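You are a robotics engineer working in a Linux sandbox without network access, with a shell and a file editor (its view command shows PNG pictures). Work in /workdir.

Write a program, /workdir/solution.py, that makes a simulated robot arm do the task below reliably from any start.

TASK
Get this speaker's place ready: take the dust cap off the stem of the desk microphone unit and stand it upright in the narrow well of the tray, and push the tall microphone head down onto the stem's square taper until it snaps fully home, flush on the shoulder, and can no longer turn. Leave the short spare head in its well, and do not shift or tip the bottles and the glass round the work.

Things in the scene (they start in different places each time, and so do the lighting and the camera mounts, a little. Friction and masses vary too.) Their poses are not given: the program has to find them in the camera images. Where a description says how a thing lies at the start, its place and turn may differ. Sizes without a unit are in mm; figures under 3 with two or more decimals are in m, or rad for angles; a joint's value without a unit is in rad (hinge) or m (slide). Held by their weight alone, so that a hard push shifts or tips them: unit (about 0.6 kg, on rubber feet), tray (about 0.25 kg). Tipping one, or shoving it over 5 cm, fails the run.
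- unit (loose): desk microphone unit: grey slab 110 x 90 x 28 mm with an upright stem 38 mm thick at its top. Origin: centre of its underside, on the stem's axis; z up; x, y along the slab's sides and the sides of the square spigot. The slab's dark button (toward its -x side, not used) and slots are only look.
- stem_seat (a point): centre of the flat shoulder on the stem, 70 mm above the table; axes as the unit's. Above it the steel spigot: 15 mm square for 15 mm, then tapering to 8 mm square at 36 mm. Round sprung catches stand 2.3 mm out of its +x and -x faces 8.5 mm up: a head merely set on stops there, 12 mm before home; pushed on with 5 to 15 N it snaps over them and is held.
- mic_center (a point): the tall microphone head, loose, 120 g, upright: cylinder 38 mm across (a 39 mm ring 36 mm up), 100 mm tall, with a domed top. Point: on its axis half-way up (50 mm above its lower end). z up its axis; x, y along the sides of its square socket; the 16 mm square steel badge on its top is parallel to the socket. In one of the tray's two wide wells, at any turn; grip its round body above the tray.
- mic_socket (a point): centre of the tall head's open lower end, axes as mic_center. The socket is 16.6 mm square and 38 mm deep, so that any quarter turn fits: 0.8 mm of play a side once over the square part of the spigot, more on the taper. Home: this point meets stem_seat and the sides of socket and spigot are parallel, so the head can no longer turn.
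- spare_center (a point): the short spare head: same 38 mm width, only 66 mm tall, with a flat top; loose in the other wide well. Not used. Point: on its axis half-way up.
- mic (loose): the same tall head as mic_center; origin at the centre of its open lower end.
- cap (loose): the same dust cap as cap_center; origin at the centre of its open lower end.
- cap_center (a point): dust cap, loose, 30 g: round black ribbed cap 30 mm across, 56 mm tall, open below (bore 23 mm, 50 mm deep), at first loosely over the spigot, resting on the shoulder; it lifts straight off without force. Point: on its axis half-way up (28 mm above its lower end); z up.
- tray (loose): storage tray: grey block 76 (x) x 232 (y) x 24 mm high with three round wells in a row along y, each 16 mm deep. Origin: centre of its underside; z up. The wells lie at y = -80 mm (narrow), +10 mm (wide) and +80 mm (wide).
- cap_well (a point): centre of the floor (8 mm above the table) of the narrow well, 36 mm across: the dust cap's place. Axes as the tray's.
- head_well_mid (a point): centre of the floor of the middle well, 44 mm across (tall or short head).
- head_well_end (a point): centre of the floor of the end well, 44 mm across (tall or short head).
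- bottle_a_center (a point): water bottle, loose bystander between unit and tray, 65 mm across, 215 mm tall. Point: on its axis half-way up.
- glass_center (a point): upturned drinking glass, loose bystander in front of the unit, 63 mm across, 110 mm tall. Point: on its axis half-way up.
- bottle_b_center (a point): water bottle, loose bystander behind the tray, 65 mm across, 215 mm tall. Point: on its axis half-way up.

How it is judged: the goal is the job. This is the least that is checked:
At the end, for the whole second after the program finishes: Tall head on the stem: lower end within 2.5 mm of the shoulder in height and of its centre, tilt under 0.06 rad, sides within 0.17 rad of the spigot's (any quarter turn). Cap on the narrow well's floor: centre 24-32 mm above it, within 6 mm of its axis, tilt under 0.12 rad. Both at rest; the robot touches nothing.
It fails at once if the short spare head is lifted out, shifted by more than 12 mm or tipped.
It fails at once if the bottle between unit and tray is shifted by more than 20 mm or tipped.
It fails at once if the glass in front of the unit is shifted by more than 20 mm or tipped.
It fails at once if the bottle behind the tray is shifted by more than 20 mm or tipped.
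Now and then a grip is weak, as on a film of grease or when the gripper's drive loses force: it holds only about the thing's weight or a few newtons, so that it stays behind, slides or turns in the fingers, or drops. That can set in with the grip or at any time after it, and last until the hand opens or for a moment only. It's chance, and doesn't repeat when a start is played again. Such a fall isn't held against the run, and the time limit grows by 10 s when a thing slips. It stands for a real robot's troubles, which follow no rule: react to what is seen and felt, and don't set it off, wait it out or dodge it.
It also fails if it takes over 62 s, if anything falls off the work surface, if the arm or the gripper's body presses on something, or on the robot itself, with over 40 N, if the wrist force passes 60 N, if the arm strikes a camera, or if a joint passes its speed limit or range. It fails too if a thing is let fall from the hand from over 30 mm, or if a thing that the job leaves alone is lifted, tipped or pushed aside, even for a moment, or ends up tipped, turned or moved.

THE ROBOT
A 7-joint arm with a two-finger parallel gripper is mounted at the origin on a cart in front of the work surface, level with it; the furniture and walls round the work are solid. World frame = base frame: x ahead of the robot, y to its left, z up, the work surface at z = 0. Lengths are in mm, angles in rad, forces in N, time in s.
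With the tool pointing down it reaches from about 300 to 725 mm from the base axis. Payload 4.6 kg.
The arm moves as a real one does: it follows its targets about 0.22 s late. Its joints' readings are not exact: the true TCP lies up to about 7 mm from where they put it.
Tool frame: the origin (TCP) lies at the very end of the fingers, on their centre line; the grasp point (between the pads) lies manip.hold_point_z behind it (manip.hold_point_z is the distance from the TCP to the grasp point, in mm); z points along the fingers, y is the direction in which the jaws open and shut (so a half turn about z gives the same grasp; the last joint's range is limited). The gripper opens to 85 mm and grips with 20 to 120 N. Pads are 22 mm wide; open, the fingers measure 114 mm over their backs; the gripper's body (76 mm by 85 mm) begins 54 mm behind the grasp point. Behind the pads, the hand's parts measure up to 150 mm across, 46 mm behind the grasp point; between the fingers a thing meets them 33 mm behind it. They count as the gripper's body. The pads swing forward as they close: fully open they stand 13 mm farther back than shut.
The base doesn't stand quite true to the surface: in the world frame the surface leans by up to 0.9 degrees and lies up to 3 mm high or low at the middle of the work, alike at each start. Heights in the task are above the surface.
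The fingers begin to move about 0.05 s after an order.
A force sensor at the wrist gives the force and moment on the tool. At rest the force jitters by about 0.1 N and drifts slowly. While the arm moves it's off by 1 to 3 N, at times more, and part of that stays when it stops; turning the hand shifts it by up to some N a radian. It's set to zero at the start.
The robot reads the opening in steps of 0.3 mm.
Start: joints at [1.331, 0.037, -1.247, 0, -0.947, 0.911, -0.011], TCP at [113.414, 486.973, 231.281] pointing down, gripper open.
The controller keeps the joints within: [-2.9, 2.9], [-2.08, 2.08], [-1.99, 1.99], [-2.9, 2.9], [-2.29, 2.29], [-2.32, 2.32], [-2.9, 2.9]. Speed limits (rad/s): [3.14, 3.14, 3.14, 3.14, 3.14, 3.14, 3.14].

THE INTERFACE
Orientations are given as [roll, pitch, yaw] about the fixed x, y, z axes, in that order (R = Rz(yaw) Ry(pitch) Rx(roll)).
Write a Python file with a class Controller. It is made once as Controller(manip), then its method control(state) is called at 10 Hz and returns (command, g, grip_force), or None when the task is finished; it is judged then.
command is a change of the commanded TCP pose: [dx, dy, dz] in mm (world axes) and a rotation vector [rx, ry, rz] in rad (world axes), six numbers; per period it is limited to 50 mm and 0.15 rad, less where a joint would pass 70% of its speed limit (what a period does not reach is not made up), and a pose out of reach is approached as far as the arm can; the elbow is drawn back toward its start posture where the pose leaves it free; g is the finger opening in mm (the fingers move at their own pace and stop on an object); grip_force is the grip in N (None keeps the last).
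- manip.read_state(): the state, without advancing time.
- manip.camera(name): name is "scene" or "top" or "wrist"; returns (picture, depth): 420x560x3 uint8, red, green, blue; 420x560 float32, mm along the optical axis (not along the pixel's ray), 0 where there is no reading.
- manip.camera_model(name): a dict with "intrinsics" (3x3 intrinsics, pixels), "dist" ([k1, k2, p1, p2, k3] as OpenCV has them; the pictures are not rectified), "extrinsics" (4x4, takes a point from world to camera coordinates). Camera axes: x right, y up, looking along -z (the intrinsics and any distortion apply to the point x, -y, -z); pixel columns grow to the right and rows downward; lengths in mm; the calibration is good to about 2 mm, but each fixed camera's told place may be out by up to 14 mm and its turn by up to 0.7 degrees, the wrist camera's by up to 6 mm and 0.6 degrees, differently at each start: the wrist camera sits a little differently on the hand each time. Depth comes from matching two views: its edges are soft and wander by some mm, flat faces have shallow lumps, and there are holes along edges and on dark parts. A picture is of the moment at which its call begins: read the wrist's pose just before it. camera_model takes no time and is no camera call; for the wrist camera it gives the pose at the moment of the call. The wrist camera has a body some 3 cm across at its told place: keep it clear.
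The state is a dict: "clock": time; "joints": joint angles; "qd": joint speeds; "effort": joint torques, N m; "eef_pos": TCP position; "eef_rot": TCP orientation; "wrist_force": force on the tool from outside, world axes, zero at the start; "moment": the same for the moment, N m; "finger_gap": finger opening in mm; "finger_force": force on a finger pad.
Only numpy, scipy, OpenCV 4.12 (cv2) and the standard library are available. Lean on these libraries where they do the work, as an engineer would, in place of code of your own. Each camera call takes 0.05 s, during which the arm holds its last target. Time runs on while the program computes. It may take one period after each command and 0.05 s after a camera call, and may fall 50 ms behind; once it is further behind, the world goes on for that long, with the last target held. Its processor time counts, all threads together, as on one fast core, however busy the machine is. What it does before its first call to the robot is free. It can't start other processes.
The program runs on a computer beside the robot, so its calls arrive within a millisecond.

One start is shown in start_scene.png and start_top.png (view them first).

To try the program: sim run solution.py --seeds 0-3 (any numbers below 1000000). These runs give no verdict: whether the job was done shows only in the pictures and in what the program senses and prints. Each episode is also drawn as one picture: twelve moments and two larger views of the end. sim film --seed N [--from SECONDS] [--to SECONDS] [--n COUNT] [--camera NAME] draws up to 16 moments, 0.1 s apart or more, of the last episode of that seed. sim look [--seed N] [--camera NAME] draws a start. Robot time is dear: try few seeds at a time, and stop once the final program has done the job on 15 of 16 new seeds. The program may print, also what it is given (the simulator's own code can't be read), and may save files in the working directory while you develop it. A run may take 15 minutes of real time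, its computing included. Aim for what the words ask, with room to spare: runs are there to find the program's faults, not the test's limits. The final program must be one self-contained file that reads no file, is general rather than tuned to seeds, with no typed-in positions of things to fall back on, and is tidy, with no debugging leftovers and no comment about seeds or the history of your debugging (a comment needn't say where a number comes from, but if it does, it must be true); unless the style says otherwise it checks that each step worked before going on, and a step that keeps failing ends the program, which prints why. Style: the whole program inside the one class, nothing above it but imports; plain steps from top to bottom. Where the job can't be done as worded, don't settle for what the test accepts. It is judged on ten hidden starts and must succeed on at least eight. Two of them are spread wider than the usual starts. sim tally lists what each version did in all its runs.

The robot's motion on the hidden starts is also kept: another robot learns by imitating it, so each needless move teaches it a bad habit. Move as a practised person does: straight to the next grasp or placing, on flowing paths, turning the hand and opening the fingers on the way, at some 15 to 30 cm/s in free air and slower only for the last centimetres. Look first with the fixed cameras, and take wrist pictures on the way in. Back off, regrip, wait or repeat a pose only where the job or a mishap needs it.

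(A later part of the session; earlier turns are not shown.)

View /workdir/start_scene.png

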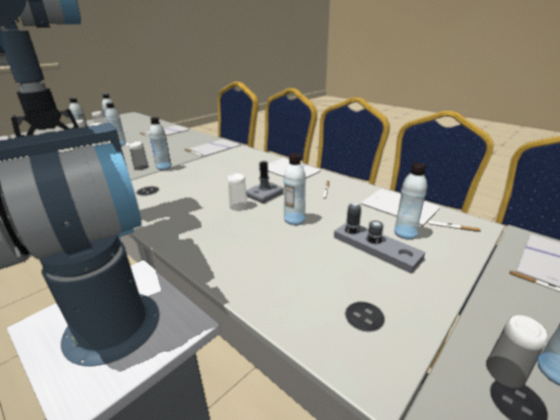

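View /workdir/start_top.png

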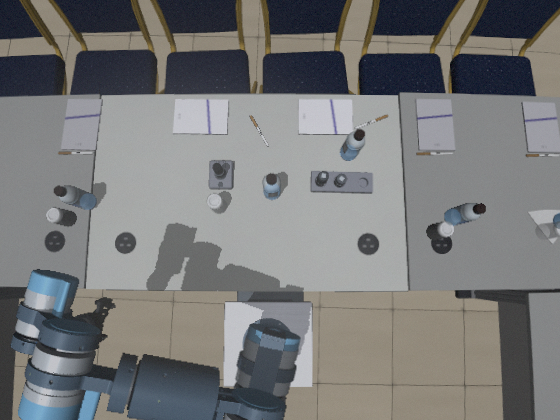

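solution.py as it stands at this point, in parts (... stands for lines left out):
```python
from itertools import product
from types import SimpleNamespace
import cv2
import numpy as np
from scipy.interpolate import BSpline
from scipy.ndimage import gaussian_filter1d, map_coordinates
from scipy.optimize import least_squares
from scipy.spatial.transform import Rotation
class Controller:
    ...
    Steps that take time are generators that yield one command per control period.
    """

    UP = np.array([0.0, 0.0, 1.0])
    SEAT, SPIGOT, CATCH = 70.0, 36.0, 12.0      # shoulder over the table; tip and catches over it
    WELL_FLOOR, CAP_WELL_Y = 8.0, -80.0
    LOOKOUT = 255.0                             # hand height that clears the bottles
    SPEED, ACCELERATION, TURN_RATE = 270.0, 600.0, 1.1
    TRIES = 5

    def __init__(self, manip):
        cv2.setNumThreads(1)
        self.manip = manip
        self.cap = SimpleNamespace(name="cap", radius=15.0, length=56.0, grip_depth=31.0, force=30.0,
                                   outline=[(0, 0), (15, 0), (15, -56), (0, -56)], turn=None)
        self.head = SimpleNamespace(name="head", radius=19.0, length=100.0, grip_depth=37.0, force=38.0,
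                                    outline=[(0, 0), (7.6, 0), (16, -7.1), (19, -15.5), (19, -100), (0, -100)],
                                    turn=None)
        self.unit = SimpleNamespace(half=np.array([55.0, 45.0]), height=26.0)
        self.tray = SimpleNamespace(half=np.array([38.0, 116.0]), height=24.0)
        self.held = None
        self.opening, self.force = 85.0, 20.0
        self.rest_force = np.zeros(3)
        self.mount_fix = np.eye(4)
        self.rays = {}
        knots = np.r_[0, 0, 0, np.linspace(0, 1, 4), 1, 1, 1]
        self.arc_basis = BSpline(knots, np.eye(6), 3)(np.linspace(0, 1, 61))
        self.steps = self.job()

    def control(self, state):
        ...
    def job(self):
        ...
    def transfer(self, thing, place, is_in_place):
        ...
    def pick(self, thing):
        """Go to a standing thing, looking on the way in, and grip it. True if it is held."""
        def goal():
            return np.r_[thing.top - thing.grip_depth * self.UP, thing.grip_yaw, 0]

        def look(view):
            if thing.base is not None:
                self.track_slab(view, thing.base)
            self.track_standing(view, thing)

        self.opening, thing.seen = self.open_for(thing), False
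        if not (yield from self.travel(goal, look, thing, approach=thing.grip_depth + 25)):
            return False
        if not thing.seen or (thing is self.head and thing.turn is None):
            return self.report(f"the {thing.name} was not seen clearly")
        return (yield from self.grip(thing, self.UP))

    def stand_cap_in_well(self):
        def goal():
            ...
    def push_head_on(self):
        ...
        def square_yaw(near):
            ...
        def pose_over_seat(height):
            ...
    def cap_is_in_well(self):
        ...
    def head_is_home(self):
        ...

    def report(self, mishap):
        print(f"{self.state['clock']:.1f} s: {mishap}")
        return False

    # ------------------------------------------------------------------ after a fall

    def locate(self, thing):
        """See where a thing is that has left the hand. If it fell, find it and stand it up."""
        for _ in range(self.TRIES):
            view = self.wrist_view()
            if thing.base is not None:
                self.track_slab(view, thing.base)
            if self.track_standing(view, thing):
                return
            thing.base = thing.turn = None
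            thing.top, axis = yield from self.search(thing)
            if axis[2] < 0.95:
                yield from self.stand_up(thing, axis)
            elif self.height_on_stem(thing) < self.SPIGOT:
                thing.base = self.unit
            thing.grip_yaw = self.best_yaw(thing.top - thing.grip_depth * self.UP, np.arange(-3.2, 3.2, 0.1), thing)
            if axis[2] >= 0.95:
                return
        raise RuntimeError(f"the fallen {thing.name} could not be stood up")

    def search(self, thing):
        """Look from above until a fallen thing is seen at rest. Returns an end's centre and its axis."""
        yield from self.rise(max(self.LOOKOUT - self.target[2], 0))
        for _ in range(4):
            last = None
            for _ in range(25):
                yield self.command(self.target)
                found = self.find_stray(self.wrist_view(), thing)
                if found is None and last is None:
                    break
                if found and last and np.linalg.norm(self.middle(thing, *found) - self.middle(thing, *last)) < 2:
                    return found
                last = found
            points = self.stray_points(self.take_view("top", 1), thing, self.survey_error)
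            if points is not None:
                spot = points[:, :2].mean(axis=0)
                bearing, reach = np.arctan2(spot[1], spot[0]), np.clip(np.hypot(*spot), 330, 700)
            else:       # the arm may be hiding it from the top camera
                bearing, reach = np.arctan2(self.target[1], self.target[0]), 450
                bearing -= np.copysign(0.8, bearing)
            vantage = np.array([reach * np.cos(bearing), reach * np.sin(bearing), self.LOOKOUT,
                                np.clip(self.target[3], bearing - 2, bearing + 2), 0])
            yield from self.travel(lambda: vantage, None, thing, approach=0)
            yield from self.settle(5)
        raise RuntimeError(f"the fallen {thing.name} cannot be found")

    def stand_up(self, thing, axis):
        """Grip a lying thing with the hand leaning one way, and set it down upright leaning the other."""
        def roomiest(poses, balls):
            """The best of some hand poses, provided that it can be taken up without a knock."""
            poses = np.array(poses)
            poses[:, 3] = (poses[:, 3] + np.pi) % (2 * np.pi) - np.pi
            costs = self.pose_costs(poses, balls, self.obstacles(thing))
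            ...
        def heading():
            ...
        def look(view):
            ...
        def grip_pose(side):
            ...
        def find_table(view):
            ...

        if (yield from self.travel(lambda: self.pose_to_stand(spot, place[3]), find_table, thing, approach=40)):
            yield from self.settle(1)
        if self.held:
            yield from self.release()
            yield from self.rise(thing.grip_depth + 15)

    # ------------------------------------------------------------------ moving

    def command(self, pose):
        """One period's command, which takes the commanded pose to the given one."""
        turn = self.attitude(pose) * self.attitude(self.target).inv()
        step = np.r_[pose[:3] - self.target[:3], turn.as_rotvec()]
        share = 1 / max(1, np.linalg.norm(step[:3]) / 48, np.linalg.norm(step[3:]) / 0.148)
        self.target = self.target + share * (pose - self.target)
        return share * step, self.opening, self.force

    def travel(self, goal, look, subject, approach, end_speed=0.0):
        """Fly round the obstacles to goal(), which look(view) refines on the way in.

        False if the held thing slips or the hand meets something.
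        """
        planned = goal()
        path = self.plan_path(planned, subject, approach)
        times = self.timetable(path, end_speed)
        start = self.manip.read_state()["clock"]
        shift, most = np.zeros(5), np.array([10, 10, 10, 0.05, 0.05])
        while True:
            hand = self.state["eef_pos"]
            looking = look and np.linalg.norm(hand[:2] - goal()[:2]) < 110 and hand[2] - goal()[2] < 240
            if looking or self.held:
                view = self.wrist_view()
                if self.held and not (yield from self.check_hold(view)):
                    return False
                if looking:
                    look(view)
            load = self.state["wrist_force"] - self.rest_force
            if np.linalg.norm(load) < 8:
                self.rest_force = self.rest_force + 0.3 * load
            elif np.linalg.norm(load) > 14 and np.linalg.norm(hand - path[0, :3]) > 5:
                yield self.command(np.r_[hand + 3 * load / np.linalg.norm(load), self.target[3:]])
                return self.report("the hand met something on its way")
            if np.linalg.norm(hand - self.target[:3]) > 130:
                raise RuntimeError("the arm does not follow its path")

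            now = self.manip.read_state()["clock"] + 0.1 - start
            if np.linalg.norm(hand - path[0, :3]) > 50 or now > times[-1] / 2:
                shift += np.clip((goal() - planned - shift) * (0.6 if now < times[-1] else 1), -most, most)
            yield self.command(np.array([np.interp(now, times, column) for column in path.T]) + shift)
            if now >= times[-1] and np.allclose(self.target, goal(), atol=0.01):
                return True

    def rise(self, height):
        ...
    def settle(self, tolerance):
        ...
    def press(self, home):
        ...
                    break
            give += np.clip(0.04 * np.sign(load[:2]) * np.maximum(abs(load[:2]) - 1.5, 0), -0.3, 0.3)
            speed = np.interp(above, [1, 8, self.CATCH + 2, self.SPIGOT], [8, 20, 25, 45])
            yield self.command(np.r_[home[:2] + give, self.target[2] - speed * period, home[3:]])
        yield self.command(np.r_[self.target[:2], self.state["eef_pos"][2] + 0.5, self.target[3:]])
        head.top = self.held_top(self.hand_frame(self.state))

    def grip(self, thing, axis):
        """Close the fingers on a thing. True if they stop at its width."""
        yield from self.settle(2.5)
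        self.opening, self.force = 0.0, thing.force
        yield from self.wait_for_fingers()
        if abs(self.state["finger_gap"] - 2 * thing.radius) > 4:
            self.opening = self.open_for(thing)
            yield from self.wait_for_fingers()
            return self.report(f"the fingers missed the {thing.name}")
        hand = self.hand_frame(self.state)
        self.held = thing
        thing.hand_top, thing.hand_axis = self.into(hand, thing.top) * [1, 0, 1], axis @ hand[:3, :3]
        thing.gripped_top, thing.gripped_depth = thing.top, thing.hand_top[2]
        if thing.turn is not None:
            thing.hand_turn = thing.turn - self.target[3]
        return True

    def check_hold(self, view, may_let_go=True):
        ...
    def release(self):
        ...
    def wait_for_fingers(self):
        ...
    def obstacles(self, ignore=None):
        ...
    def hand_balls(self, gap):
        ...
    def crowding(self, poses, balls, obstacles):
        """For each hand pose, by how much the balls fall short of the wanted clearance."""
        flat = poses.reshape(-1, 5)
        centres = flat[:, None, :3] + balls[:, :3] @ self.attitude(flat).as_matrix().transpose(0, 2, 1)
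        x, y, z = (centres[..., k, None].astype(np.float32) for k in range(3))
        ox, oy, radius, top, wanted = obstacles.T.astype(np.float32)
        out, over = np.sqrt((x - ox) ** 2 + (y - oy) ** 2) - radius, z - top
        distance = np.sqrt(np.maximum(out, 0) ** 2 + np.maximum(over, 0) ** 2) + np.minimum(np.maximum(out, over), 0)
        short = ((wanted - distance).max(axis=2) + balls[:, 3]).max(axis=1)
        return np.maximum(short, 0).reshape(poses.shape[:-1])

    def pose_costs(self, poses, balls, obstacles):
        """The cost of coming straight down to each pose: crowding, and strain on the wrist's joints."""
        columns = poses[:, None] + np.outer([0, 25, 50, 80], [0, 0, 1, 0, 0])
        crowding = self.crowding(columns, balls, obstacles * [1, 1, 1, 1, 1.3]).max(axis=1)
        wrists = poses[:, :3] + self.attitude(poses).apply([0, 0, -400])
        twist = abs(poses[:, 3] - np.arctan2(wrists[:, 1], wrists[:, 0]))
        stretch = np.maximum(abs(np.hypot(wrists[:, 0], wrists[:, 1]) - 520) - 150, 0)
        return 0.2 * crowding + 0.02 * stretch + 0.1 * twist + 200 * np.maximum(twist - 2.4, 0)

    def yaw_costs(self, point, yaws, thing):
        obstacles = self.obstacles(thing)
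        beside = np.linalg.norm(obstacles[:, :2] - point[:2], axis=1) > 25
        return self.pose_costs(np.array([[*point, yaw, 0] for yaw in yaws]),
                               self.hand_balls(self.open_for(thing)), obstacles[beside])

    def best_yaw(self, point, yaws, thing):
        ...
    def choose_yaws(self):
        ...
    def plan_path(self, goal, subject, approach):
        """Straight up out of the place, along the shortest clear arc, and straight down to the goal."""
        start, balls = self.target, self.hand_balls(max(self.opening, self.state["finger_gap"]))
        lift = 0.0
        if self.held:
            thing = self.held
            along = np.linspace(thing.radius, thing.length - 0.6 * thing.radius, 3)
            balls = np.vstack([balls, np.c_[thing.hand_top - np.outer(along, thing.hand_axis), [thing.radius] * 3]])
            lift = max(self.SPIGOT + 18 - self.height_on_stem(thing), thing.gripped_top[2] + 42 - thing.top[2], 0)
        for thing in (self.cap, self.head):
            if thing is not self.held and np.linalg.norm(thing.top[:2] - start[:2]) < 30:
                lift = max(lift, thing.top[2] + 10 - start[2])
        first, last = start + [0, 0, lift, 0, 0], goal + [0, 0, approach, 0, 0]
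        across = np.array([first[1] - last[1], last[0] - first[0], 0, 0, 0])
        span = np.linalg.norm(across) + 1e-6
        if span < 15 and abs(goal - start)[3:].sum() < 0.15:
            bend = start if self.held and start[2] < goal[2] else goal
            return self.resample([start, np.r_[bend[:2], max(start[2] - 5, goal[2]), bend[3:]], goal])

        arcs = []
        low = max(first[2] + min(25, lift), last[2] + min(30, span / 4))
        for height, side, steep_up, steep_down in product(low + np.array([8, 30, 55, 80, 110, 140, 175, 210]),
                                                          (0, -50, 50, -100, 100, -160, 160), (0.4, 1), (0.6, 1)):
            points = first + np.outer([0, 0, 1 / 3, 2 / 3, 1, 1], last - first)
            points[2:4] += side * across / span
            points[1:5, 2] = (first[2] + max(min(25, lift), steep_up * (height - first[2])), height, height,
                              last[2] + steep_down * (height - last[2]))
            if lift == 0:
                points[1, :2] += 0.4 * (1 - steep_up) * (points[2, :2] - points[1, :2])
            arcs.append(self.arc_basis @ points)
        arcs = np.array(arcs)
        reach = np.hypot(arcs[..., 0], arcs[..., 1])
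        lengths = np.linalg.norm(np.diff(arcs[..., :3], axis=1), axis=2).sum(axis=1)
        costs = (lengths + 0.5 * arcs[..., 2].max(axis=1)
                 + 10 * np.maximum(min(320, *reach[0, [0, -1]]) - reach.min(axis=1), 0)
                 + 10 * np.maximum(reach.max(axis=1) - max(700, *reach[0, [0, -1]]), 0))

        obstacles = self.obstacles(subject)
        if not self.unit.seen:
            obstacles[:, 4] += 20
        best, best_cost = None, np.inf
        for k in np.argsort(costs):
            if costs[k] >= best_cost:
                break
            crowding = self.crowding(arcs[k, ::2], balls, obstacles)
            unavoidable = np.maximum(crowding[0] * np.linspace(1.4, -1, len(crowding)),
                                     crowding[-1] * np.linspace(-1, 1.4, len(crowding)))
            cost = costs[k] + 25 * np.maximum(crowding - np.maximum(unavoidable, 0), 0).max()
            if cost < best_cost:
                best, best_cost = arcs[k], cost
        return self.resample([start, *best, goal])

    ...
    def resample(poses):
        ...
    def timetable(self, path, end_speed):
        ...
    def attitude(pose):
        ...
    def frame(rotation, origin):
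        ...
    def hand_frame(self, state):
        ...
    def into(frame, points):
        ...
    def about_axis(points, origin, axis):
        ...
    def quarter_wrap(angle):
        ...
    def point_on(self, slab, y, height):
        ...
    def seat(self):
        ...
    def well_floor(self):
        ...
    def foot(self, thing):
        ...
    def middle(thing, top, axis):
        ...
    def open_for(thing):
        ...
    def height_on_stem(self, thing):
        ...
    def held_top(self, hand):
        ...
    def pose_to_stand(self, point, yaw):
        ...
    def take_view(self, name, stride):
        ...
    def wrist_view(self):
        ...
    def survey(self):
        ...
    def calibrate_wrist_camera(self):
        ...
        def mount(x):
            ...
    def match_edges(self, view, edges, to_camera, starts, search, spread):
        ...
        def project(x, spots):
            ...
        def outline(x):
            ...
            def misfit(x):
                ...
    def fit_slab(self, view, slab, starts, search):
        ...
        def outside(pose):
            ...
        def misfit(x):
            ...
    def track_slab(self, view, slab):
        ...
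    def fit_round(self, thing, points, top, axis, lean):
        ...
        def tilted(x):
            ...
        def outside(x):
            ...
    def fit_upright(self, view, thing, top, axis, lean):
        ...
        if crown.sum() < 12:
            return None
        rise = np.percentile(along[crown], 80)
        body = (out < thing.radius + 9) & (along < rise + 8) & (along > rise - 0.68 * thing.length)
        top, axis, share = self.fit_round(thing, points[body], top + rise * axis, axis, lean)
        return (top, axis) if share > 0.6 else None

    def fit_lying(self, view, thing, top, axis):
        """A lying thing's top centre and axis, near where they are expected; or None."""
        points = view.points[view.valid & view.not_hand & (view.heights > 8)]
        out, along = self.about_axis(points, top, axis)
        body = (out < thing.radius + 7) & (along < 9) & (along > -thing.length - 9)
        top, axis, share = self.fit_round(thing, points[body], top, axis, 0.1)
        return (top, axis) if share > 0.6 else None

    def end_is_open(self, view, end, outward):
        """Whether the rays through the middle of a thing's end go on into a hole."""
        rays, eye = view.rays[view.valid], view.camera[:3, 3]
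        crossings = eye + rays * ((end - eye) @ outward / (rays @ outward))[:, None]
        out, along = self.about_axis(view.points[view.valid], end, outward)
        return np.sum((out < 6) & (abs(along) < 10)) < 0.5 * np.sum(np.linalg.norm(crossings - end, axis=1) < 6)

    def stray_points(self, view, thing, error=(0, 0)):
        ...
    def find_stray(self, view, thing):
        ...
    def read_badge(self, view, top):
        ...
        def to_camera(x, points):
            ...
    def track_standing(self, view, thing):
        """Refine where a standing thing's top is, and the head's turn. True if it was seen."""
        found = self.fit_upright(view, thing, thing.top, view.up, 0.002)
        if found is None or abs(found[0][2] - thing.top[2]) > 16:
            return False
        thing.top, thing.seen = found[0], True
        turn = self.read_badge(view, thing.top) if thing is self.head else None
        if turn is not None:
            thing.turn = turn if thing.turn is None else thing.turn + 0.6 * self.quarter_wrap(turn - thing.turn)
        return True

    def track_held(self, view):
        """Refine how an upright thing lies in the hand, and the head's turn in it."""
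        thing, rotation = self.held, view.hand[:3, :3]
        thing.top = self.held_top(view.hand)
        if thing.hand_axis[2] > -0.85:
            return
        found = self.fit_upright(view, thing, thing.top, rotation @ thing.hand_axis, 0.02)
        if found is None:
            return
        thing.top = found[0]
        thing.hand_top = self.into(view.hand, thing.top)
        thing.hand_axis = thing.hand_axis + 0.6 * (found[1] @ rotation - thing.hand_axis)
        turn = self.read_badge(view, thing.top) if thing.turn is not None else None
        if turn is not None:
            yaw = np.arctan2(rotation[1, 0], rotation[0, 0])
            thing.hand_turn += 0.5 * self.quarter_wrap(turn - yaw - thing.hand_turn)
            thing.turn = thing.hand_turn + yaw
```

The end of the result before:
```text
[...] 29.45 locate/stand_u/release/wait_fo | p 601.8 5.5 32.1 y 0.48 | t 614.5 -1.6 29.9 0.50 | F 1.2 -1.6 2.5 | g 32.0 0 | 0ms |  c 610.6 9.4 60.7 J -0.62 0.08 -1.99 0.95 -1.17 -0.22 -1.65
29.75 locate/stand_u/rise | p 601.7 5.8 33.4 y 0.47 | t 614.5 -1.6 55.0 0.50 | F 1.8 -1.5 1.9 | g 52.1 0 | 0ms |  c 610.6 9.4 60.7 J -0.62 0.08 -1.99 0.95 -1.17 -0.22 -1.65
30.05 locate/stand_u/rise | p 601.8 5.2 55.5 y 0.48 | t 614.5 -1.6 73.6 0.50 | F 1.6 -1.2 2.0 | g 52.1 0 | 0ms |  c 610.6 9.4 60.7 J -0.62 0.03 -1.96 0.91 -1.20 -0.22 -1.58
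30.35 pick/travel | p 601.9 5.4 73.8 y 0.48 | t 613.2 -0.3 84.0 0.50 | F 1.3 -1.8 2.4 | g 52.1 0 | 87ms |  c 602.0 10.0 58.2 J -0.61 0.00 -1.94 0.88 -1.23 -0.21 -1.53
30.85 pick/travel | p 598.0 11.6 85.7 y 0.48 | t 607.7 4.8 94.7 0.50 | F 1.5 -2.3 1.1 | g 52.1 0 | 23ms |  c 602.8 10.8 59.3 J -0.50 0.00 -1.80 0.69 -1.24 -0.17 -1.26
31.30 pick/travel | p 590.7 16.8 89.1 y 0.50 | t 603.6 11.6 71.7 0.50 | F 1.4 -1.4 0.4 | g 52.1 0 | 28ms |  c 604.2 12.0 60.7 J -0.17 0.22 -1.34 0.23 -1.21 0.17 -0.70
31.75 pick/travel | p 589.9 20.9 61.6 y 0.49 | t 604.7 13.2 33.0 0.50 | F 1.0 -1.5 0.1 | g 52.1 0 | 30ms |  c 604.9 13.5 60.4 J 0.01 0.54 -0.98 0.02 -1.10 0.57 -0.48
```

```bash
cd /workdir; cat > fk.py <<'E'
import glob,pickle,numpy as np
from scipy.spatial.transform import Rotation as R
from scipy.optimize import least_squares
np.set_printoptions(precision=3,suppress=True,linewidth=200)
S=[pickle.load(open(f,'rb'))[1] for f in sorted(glob.glob('r/00[378]/p*wrist.pkl'))]
q=np.array([s['joints'] for s in S]);p=np.array([s['eef_pos'] for s in S]);E=R.from_euler('xyz',[s['eef_rot'] for s in S])
import itertools
best=[]
for sg in itertools.product((1,-1),repeat=2):
    ax=[(0,0,1),(0,1,0),(0,-1,0),(0,0,sg[0]),(0,-1,0),(0,1,0),(0,0,sg[1])];Rs=[];A=R.identity(len(q))
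    for i,a in enumerate(ax):A=A*R.from_rotvec(np.outer(q[:,i],a));Rs.append(A.as_matrix())
    d=(A.inv()*E);M=np.concatenate(Rs[:6],2).reshape(-1,18);x=np.linalg.lstsq(M,p.ravel(),rcond=1e-4)[0]
    print(sg,(d*d[0].inv()).magnitude().max(),np.abs(M@x-p.ravel()).max(),x.reshape(6,3).round(1).tolist(),d[0].as_rotvec())
X=[];Y=[]
for k in (3,4,5,6):
    L=[l.split('|') for l in open('r/%03d/log'%k)]
    t=np.array([float(l[0].split()[0]) for l in L]);P=np.array([[float(x) for x in l[1].split()[1:4]] for l in L]);T=np.array([[float(x) for x in l[2].split()[1:4]] for l in L])
    st=np.diff(np.vstack([P[0],T]),axis=0)
    for i in range(10,len(t)):
        age=t[i]-(t[1:i+1]-.1);X.append((age[-9:],st[:i][-9:]));Y.append(T[i-1]-P[i])
kn=np.array([.1,.2,.25,.3,.35,.4,.5,.6,.7,.9])
def f(w,rem):return np.concatenate([rem(w,a)@s-y for (a,s),y in zip(X,Y)])
r=least_squares(f,np.zeros(10),args=(lambda w,a:np.interp(a,kn,w),));print(r.x,abs(r.fun).max(),r.fun.std())
r=least_squares(f,[.13,.15],args=(lambda w,a:np.minimum(np.exp((w[0]-a)/w[1]),1),));print(r.x,abs(r.fun).max(),r.fun.std())
E
python3 fk.py
```

```text
(1, 1) 1.330165674895699e-15 2.2168933355715126e-12 [[0.0, 4.3, 295.3], [-0.0, 4.3, 277.3], [0.0, 4.3, 197.9], [-0.0, -2.4, 197.9], [0.0, -2.4, 139.3], [0.0, -2.4, 367.8]] [-0.     0.    -3.142]
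(1, -1) 3.1275623158263772 2.2168933355715126e-12 [[0.0, 4.3, 295.3], [-0.0, 4.3, 277.3], [0.0, 4.3, 197.9], [-0.0, -2.4, 197.9], [0.0, -2.4, 139.3], [0.0, -2.4, 367.8]] [ 0.    -0.     3.119]
(-1, 1) 1.8109337771022065 134.37250354643703 [[288.3, -7.8, 381.1], [-36.2, -7.8, 226.8], [793.7, -7.8, 159.9], [-873.6, 9.7, 159.9], [148.2, 9.7, 56.0], [-1.8, 9.7, 413.7]] [ 0.    -0.    -3.142]
(-1, -1) 3.1275887315054463 134.37250354643703 [[288.3, -7.8, 381.1], [-36.2, -7.8, 226.8], [793.7, -7.8, 159.9], [-873.6, 9.7, 159.9], [148.2, 9.7, 56.0], [-1.8, 9.7, 413.7]] [0.    0.    3.119]
[ 0.995  0.697  0.462  0.26   0.187  0.097  0.024  0.061  0.003 -0.   ] 2.3295626050701017 0.543597986201881
[0.151 0.117] 2.5438284787581935 0.560625179323455
```

```bash
cd /workdir; python3 - <<'E'
s=open('solution.py').read()
def rep(a,b):
    global s
    assert s.count(a)==1,a
    s=s.replace(a,b)
def between(a,b,new):
    global s
    i=s.index(a);j=s.index(b,i) if b else len(s)
    s=s[:i]+new+s[j:]
between("    def locate(","    def search(",'''    def locate(self, thing):
        """See where a thing is that has left the hand. If it fell, find it and stand it up."""
        for _ in range(self.TRIES):
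            view = self.wrist_view()
            if thing.base is not None:
                self.track_slab(view, thing.base)
            if self.track_standing(view, thing):
                break
            thing.base = thing.turn = thing.grip_yaw = None
            thing.top, thing.axis = yield from self.search(thing)
            if thing.axis[2] > 0.95:
                break
            yield from self.tell_ends_apart(thing)
            if (yield from self.pick_lying(thing)):
                yield from self.set_upright(thing)
        else:
            raise RuntimeError(f"the fallen {thing.name} could not be stood up")
        thing.axis = self.UP
        if self.height_on_stem(thing) < self.SPIGOT:
            thing.base = self.unit
        if thing.grip_yaw is None:
            thing.grip_yaw = self.best_yaw(thing.top - thing.grip_depth * self.UP, np.arange(-3.2, 3.2, 0.1), thing)

''')
between("    def stand_up(","    # ------------------------------------------------------------------ moving",'''    def tell_ends_apart(self, thing):
        """Look aslant at one end of a lying thing, to tell its closed top from its open lower end."""
        def swap_ends():
            thing.top, thing.axis = thing.top - thing.length * thing.axis, -thing.axis

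        middle = self.middle(thing, thing.top, thing.axis)
        vantages = np.array([[*(middle + height * (self.UP + 0.8 * way * [1, 1, 0])), np.arctan2(way[1], way[0]), pitch]
                             for way in (thing.axis, -thing.axis)
                             for height, pitch in ((70, 0.2), (70, 0.35), (130, 0.3), (220, 0.3))])
        vantage = vantages[self.roomiest(vantages, thing)]
        yield from self.travel(lambda: vantage, None, thing, approach=0)
        yield from self.settle(5)
        view = self.wrist_view()
        if thing.axis @ (view.camera[:3, 3] - middle) < 0:
            swap_ends()
        self.track_lying(view, thing)
        if self.end_is_open(view, thing.top, thing.axis):
            swap_ends()
            self.track_lying(view, thing)
        if thing.axis[2] < -0.3:
            raise RuntimeError(f"the fallen {thing.name} is upside down")

    def pick_lying(self, thing):
        """Grip a lying thing near its top, the hand leaning that way by a share of the thing's tilt."""
        def grip_pose(share):
            pitch = share * np.arccos(thing.axis[2])
            heading = np.sign(share) * thing.axis
            pose = np.r_[thing.top - 0.32 * thing.length * thing.axis, np.arctan2(heading[1], heading[0]), pitch]
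            past_axis = (thing.radius - 3 - 11 * abs(np.sin(pitch))) / np.cos(pitch)    # pads 3 mm off the table
            pose[:3] += self.attitude(pose).apply([0, 0, past_axis])
            return pose

        def goal():
            pose = grip_pose(shares[best])
            pose[3] = poses[best, 3] + self.quarter_wrap(pose[3] - poses[best, 3])
            return pose

        shares = np.array([0.5, -0.5, 0.38, -0.4, 0.25])
        poses = np.array([grip_pose(share) for share in shares])
        best = self.roomiest(poses, thing, 4 * (0.5 - abs(shares)))
        return ((yield from self.travel(goal, lambda view: self.track_lying(view, thing), thing, approach=60))
                and (yield from self.grip(thing)))

    def set_upright(self, thing):
        """Lean the hand the other way and stand the held thing on a free spot of the table."""
        obstacles = self.obstacles(thing)
        spots = np.r_[thing.top[:2], self.unit.pose[2]] + np.mgrid[-160:161:80, -160:161:80, 0:1].reshape(3, -1).T
        options = [(spot, yaw) for spot in spots if spot[0] > 340 and np.hypot(*spot[:2]) < 660
                   and (np.linalg.norm(obstacles[:, :2] - spot[:2], axis=1) - obstacles[:, 2]).min() > 55
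                   for yaw in np.arange(-3, 3.1, 0.5)]
        if not options:
            raise RuntimeError(f"there is no free spot for the fallen {thing.name}")
        spot, yaw = options[self.roomiest(np.array([self.pose_to_stand(*option) for option in options]), thing)]

        def find_table(view):
            spot[2] = view.plane @ [*spot[:2], 1] + 1

        if (yield from self.travel(lambda: self.pose_to_stand(spot, yaw), find_table, thing, approach=40)):
            yield from self.settle(1)
        if self.held:
            if self.state["eef_pos"][2] - self.pose_to_stand(spot, yaw)[2] > 15:
                raise RuntimeError(f"the fallen {thing.name} could not be set down")
            yield from self.release()
            yield from self.rise(thing.grip_depth + 15)

''')
rep("return (yield from self.grip(thing, self.UP))","return (yield from self.grip(thing))")
rep("def grip(self, thing, axis):","def grip(self, thing):")
rep("* [1, 0, 1], axis @ hand[:3, :3]","* [1, 0, 1], thing.axis @ hand[:3, :3]")
rep("(0, -56)], turn=None)","(0, -56)], axis=self.UP, turn=None)")
rep("                                    turn=None)","                                    axis=self.UP, turn=None)")
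between("    def command(","    def travel(",'''    def command(self, pose):
        """One period's command, which takes the commanded pose to the given one."""
        state = self.manip.read_state()
        turn = self.attitude(pose) * self.attitude(self.target).inv()
        step = np.r_[pose[:3] - self.target[:3], turn.as_rotvec()]
        share = 1 / max(1, np.linalg.norm(step[:3]) / 48, np.linalg.norm(step[3:]) / 0.148)
        step = share * step + self.shortfall(state)
        self.target = self.target + share * (pose - self.target)
        self.sent = self.sent[-9:] + [(state["clock"], step)]
        return step, self.opening, self.force

    def shortfall(self, state):
        """What the arm has left undone of earlier commands, beyond its usual lag, in free air."""
        pending = sum((step * min(np.exp((0.15 - state["clock"] + then) / 0.117), 1) for then, step in self.sent),
                      np.zeros(6))
        attitude = Rotation.from_rotvec(pending[3:]) * Rotation.from_euler("xyz", state["eef_rot"])
        short = np.r_[self.target[:3] - state["eef_pos"] - pending[:3],
                      (self.attitude(self.target) * attitude.inv()).as_rotvec()]
        size = np.linalg.norm(short[:3]) + 150 * np.linalg.norm(short[3:])
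        usual = 2.5 + 0.1 * (np.linalg.norm(pending[:3]) + 150 * np.linalg.norm(pending[3:]))
        if size < usual or np.linalg.norm(state["wrist_force"] - self.rest_force) > 5:
            return np.zeros(6)
        if size > 80:
            raise RuntimeError("the arm does not follow its path")
        return short * min(0.8, 10 / size)

''')
rep('''            if np.linalg.norm(hand - self.target[:3]) > 130:
                raise RuntimeError("the arm does not follow its path")
''','')
rep("        self.rest_force = np.zeros(3)\n","        self.rest_force, self.sent = np.zeros(3), []\n")
rep('''        short = ((wanted - distance).max(axis=2) + balls[:, 3]).max(axis=1)
''','''        short = np.maximum((wanted - distance).max(axis=2), self.unit.pose[2] - z[..., 0])
        short = (short + balls[:, 3]).max(axis=1)
''')
between("    def pose_costs(","    def yaw_costs",'''    def wrists(self, poses):
        """Where the wrist's last bend lies from the shoulder, for hand poses."""
        flat = poses.reshape(-1, 5)
        wrists = flat[:, :3] + self.attitude(flat).apply([0, 0, -self.HAND_LENGTH]) - self.SHOULDER * self.UP
        return wrists.reshape(*poses.shape[:-1], 3)

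    def strain(self, poses):
        """By how much hand poses stretch or fold the arm beyond its easy range."""
        reach = np.linalg.norm(self.wrists(poses), axis=-1)
        return np.maximum(reach - self.LONGEST, 0) + 0.3 * np.maximum(self.SHORTEST - reach, 0)

    def pose_costs(self, poses, balls, obstacles):
        """The cost of coming straight down to each pose: crowding, strain and the last joint's twist."""
        columns = poses[:, None] + np.outer([0, 25, 50, 80], [0, 0, 1, 0, 0])
        crowding = self.crowding(columns, balls, obstacles * [1, 1, 1, 1, 1.3]).max(axis=1)
        wrists = self.wrists(poses)
        twist = abs(poses[:, 3] - np.arctan2(wrists[:, 1], wrists[:, 0]))
        return 0.2 * (crowding + self.strain(columns).max(axis=1)) + 0.1 * twist + 200 * np.maximum(twist - 2.4, 0)

    def roomiest(self, poses, thing, extra_costs=0):
        """The index of the best pose for handling a fallen thing, of those that knock nothing over."""
        balls, obstacles = self.hand_balls(self.open_for(thing)), self.obstacles(thing)
        costs = (self.pose_costs(poses, balls, obstacles) + extra_costs + 0.5 * abs(poses[:, 3] - self.target[3])
                 + 0.005 * np.linalg.norm(poses[:, :3] - thing.top, axis=1))
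        costs[self.crowding(poses, balls, obstacles[:len(self.bystanders) + 1] * [1, 1, 1, 1, 0]) > 1] = np.inf
        if costs.min() > 30:
            raise RuntimeError(f"there is no room to stand the fallen {thing.name} up")
        return costs.argmin()

''')
between("        reach = np.hypot(arcs","        obstacles = self.obstacles(subject)",'''        lengths = np.linalg.norm(np.diff(arcs[..., :3], axis=1), axis=2).sum(axis=1)
        costs = lengths + 0.5 * arcs[..., 2].max(axis=1) + 15 * self.strain(arcs[:, ::4]).max(axis=1)

''')
rep("    SPEED, ACC","""    SHOULDER, HAND_LENGTH = 295.0, 368.0        # shoulder's height; wrist's last bend to the TCP
    SHORTEST, LONGEST = 370.0, 775.0            # easy distances from the shoulder to that bend
    SPEED, ACC""")
between("    def fit_lying(","    def end_is_open",'')
rep('''    def track_held(''','''    def track_lying(self, view, thing):
        """Refine a lying thing's top centre and axis."""
        points = view.points[view.valid & view.not_hand & (view.heights > 8)]
        out, along = self.about_axis(points, thing.top, thing.axis)
        body = (out < thing.radius + 7) & (along < 9) & (along > -thing.length - 9)
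        top, axis, share = self.fit_round(thing, points[body], thing.top, thing.axis, 0.1)
        if share > 0.7 and np.ptp(along[body]) > 0.8 * thing.length and np.linalg.norm(top - thing.top) < 12:
            thing.top, thing.axis = top, axis

    def track_held(''')
rep('''        if found is None or abs(found[0][2] - thing.top[2]) > 16:
''','''        if found is None or abs(found[0][2] - thing.top[2]) > 16 or found[0] @ view.up - view.plane[2] < thing.length - 5:
''')
open('solution.py','w').write(s)
E
cat >> tail.py <<'E'
    def shortfall(s, st):
        r=Base.shortfall(s,st)
        if r.any(): s.f.write('') ; s.nfix=getattr(s,'nfix',0)+1; (s.nfix<4 or s.nfix%10==0) and print('fix',s.nfix,round(st['clock'],2),r.round(3))
        return r
E
./goi 6 cap 120; ./goi 8-9 cap 90
```

```text
seed 6: ran (32.2 s, 0.15 s of it while the program computed)
  peaks (forces smoothed over 0.04 s; joint_speed as a share of its limit): {'wrist_N': 23.97, 'joint_speed': 0.5}
  printed:
    log /workdir/r/009
    5.4 s: the cap slipped from the fingers
    fix 1 13.35 [ 1.22   0.585  1.01   0.017 -0.003  0.017]
    fix 2 14.1 [-0.995  1.182 -0.443 -0.005 -0.016 -0.005]
    fix 3 14.45 [-3.020e-01 -1.152e+00 -1.312e+00 -1.000e-03  1.000e-03 -4.000e-03]
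    15.8 s: the cap is not in its place yet
    Done: the cap stands in its well and the head is home.
seed 6 drawn, picture: /workdir/pics/film_22_6.png
1 run
seed 8: stopped at 10.70 s: the arm or the gripper's body pressed on something with over 40 N (arm wrist1 on bottle_b_c2) (10.7 s, 0.2 s of it while the program computed)
  peaks (forces smoothed over 0.04 s; joint_speed as a share of its limit): {'wrist_N': 9.45, 'joint_speed': 0.26}
  printed:
    log /workdir/r/011
    5.1 s: the cap slipped from the fingers
    fix 1 10.5 [-1.377e+00  3.770e-01 -1.002e+00  1.000e-03  3.000e-03  1.000e-03]
seed 9: ran (12.32 s, 0.12 s of it while the program computed)
  peaks (forces smoothed over 0.04 s; joint_speed as a share of its limit): {'wrist_N': 8.41, 'joint_speed': 0.58}
  printed:
    log /workdir/r/010
    6.6 s: the cap slipped from the fingers
    fix 1 9.77 [ 3.672e+00 -1.600e+00  9.880e-01 -1.000e-03  1.100e-02 -2.200e-02]
    fix 2 9.87 [ 6.764e+00  3.400e-02  1.989e+00 -1.000e-03  6.000e-03 -8.000e-03]
    fix 3 9.97 [ 7.805e+00  5.160e-01  2.610e+00 -0.000e+00  4.000e-03 -3.000e-03]
    fix 10 10.67 [ 7.332e+00  5.160e-01  2.848e+00 -0.000e+00  5.000e-03 -0.000e+00]
    Stopped: there is no room to stand the fallen cap up
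seed 8 drawn, picture: /workdir/pics/film_24_8.png
seed 9 drawn, picture: /workdir/pics/film_24_9.png
2 run
```

View /workdir/pics/film_24_8.png

View /workdir/pics/film_24_9.png

```bash
cd /workdir; for k in 011 010; do awk '$1>6.5' r/$k/log | awk 'NR%3==0' | sed 's/transfe.//; s/ U .* c / c /; s/ h .* J/ J/' | cut -c1-220; tail -1 r/$k/log; done
```

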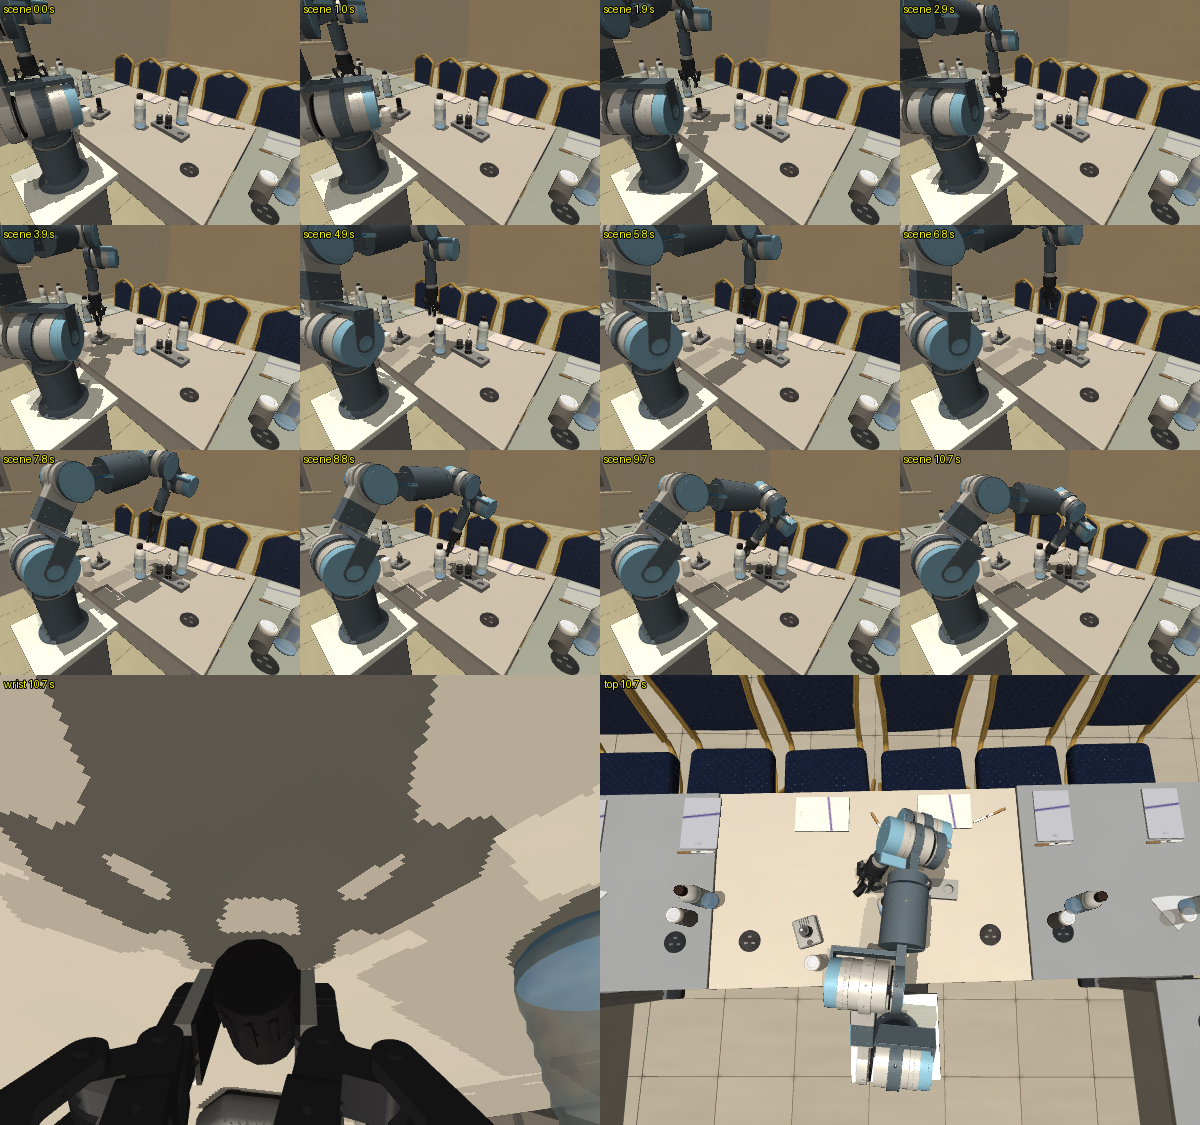

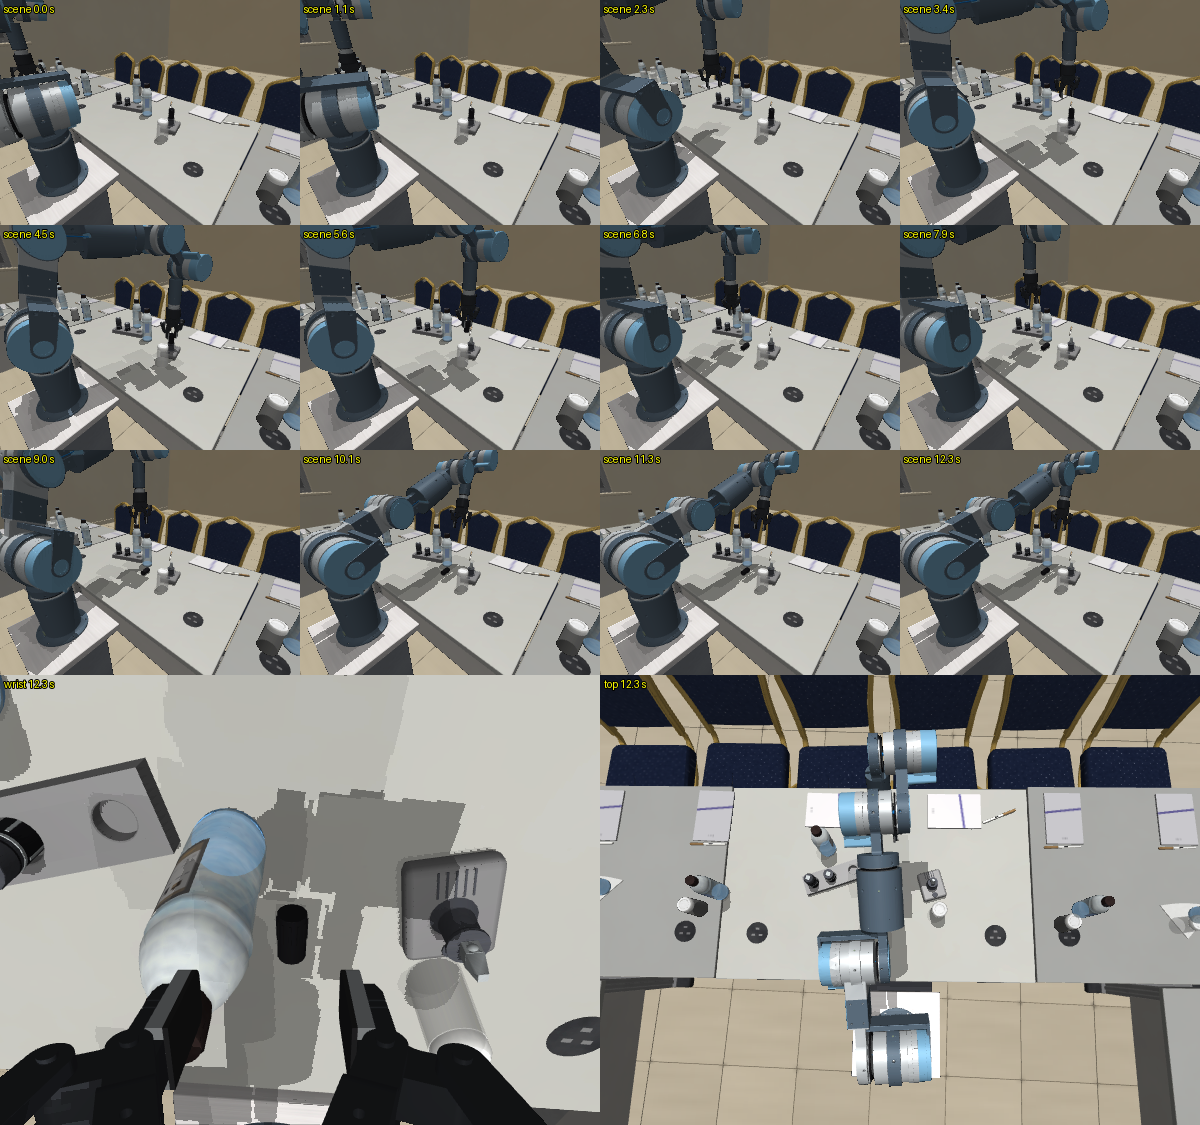

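```text
6.90 locate/tell_en/travel | p 564.6 35.3 255.0 y -0.29 | t 570.0 44.0 260.5 -0.39 | F -0.9 4.9 -0.0 | g 52.1 0 | 1ms |  c 569.7 95.8 19.1 J 0.05 0.25 -0.99 -0.00 -0.84 1.06 0.34
7.20 locate/tell_en/travel | p 570.2 44.1 260.5 y -0.40 | t 580.5 61.9 248.1 -0.67 | F -1.2 5.5 0.6 | g 52.1 0 | 1ms |  c 569.7 95.8 19.1 J 0.04 0.36 -0.87 0.03 -0.81 1.17 0.46
7.50 locate/tell_en/travel | p 580.4 61.6 244.3 y -0.65 | t 586.6 72.1 184.7 -0.81 | F 0.5 6.6 3.1 | g 52.1 0 | 1ms |  c 569.7 95.8 19.1 J -0.01 0.53 -0.72 0.15 -0.74 1.32 0.69
7.80 locate/tell_en/travel | p 586.6 71.4 188.7 y -0.79 | t 587.9 74.4 133.8 -0.84 | F 1.6 6.4 1.8 | g 52.1 0 | 1ms |  c 569.7 95.8 19.1 J -0.06 0.60 -0.76 0.23 -0.71 1.29 0.81
8.10 locate/tell_en/travel | p 588.1 74.2 137.6 y -0.84 | t 588.2 74.8 101.7 -0.85 | F 0.7 6.4 1.4 | g 52.1 0 | 1ms |  c 569.7 95.8 19.1 J -0.07 0.62 -0.84 0.25 -0.70 1.21 0.82
8.40 locate/tell_en/travel | p 588.3 75.0 104.7 y -0.85 | t 588.2 74.9 88.5 -0.85 | F 1.6 5.7 0.7 | g 52.1 0 | 1ms |  c 569.7 95.8 19.1 J -0.07 0.64 -0.89 0.25 -0.70 1.16 0.82
8.70 locate/pick_ly/travel | p 588.3 75.5 90.7 y -0.85 | t 582.9 80.7 92.4 -0.85 | F 1.3 5.8 0.9 | g 52.1 0 | 92ms |  c 568.8 95.5 17.9 J -0.07 0.65 -0.91 0.25 -0.69 1.14 0.81
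9.20 locate/pick_ly/travel | p 575.5 89.2 92.7 y -0.85 | t 554.4 111.8 60.3 -0.84 | F 1.2 5.7 1.4 | g 52.1 0 | 41ms |  c 568.9 95.4 17.4 J -0.09 0.68 -0.88 0.31 -0.70 1.19 0.81
9.65 locate/pick_ly/travel | p 555.3 110.9 52.5 y -0.85 | t 554.2 111.9 16.9 -0.85 | F 1.2 4.9 1.5 | g 52.1 0 | 30ms |  c 568.6 95.4 17.4 J -0.12 0.79 -0.87 0.40 -0.69 1.22 0.78
10.10 locate/pick_ly/grip/settle | p 554.3 112.2 16.4 y -0.85 | t 554.0 111.9 11.1 -0.85 | F 1.6 5.4 1.6 | g 52.1 0 | 2ms |  c 568.4 95.5 17.4 J -0.12 0.83 -0.90 0.40 -0.68 1.18 0.76
10.40 locate/pick_ly/grip/wait_fo | p 555.4 111.4 12.7 y -0.85 | t 554.0 111.9 11.1 -0.85 | F 1.7 5.5 1.4 | g 46.2 0 | 0ms |  c 568.4 95.5 17.4 J -0.12 0.83 -0.90 0.40 -0.67 1.17 0.76
10.60 transfe/locate/pick_ly/grip/wait_fo | p 555.7 111.5 12.5 y -0.85 | t 554.0 111.9 11.1 -0.85 | F 3.0 4.6 7.6 | g 28.6 30 | 0ms |  U 394.4 321.7 4.0 0.293 T 548.1 -137.6 4.9 c 568.4 95.5 17.4 h 549.2 -127.7 112.9 None J -0.12 0.83 -0.90 0.40 -0.68 1.17 0.76
6.82 stand_c/travel/check_h/wait_fo | p 508.5 123.4 193.6 y 1.48 | t 517.1 130.2 192.4 1.49 | F 0.9 1.1 0.1 | g 20.8 0 | 0ms |  c 468.7 89.6 216.5 J 0.23 0.10 -1.26 0.00 -0.90 0.87 -1.25
7.17 locate/search/rise | p 516.5 129.9 193.0 y 1.49 | t 517.1 130.2 207.7 1.49 | F -0.1 0.1 -0.4 | g 52.1 0 | 0ms |  c 468.7 89.6 216.5 J 0.24 0.13 -1.23 0.00 -0.89 0.88 -1.26
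7.47 locate/search/rise | p 517.7 130.4 209.4 y 1.49 | t 517.1 130.2 240.5 1.49 | F -0.1 0.1 -0.4 | g 52.1 0 | 0ms |  c 468.7 89.6 216.5 J 0.24 0.14 -1.20 0.00 -0.89 0.91 -1.26
7.77 locate/search/rise | p 517.5 130.4 238.7 y 1.49 | t 517.1 130.2 254.4 1.49 | F -0.0 0.6 -0.1 | g 52.1 0 | 0ms |  c 468.7 89.6 216.5 J 0.24 0.14 -1.13 0.00 -0.89 0.97 -1.26
8.07 locate/search | p 517.3 130.4 252.9 y 1.49 | t 517.1 130.2 255.0 1.49 | F 0.2 0.3 0.1 | g 52.1 0 | 76ms |  c 468.7 89.6 216.5 J 0.24 0.15 -1.10 0.00 -0.89 1.00 -1.26
8.47 locate/tell_en/travel | p 517.8 130.0 255.9 y 1.49 | t 541.2 117.2 266.4 1.36 | F -0.5 0.4 -0.5 | g 52.1 0 | 1ms |  c 534.3 22.7 19.7 J 0.24 0.15 -1.09 -0.00 -0.89 1.01 -1.26
8.77 locate/tell_en/travel | p 540.7 118.0 266.2 y 1.35 | t 574.8 99.2 274.5 1.04 | F -0.9 0.5 0.2 | g 52.1 0 | 1ms |  c 534.3 22.7 19.7 J 0.23 0.24 -0.98 -0.03 -0.85 1.08 -1.13
9.07 locate/tell_en/travel | p 574.0 100.2 274.6 y 1.05 | t 611.0 79.7 275.8 0.71 | F -1.0 -0.7 -0.8 | g 52.1 0 | 1ms |  c 534.3 22.7 19.7 J 0.22 0.41 -0.78 -0.08 -0.78 1.24 -0.86
9.37 locate/tell_en/travel | p 610.9 81.3 276.8 y 0.73 | t 649.3 59.2 269.3 0.40 | F -0.3 -0.4 -0.7 | g 52.1 0 | 1ms |  c 534.3 22.7 19.7 J 0.19 0.66 -0.50 -0.10 -0.64 1.48 -0.59
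9.67 locate/tell_en/travel | p 647.9 62.3 270.4 y 0.43 | t 675.1 45.3 255.1 0.18 | F -0.4 -1.6 -0.1 | g 52.1 0 | 0ms |  c 534.3 22.7 19.7 J 0.13 1.00 -0.14 -0.09 -0.29 1.93 -0.35
9.97 locate/tell_en/travel | p 653.7 47.0 249.5 y 0.23 | t 680.9 42.2 240.6 0.13 | F -1.6 -1.2 -0.4 | g 52.1 0 | 1ms |  c 534.3 22.7 19.7 J 0.08 1.18 -0.00 -0.05 -0.02 2.20 -0.17
10.27 locate/tell_en/settle | p 655.0 40.9 233.2 y 0.14 | t 681.0 42.1 239.1 0.13 | F -1.5 -1.5 -0.3 | g 52.1 0 | 0ms |  c 534.3 22.7 19.7 J 0.07 1.23 0.04 -0.03 -0.00 2.23 -0.09
10.57 locate/tell_en/settle | p 656.0 40.6 230.1 y 0.13 | t 681.0 42.1 239.1 0.13 | F -1.7 -1.2 -0.0 | g 52.1 0 | 0ms |  c 534.3 22.7 19.7 J 0.06 1.24 0.05 -0.02 0.00 2.23 -0.08
10.87 locate/tell_en/settle | p 656.2 40.4 229.5 y 0.13 | t 681.0 42.1 239.1 0.13 | F -1.4 -1.5 0.1 | g 52.1 0 | 0ms |  c 534.3 22.7 19.7 J 0.06 1.25 0.06 -0.02 0.00 2.23 -0.08
10.97  | p 656.3 40.4 229.5 y 0.13 | t 681.0 42.1 239.1 0.13 | F -1.6 -1.5 -0.0 | g 52.1 0 | 48ms |  U 557.8 -129.7 4.9 0.285 T 589.7 252.9 3.2 c 533.6 20.8 17.2 h 562.1 328.0 111.2 None J 0.06 1.25 0.06 -0.02 0.00 2.23 -0.08
```

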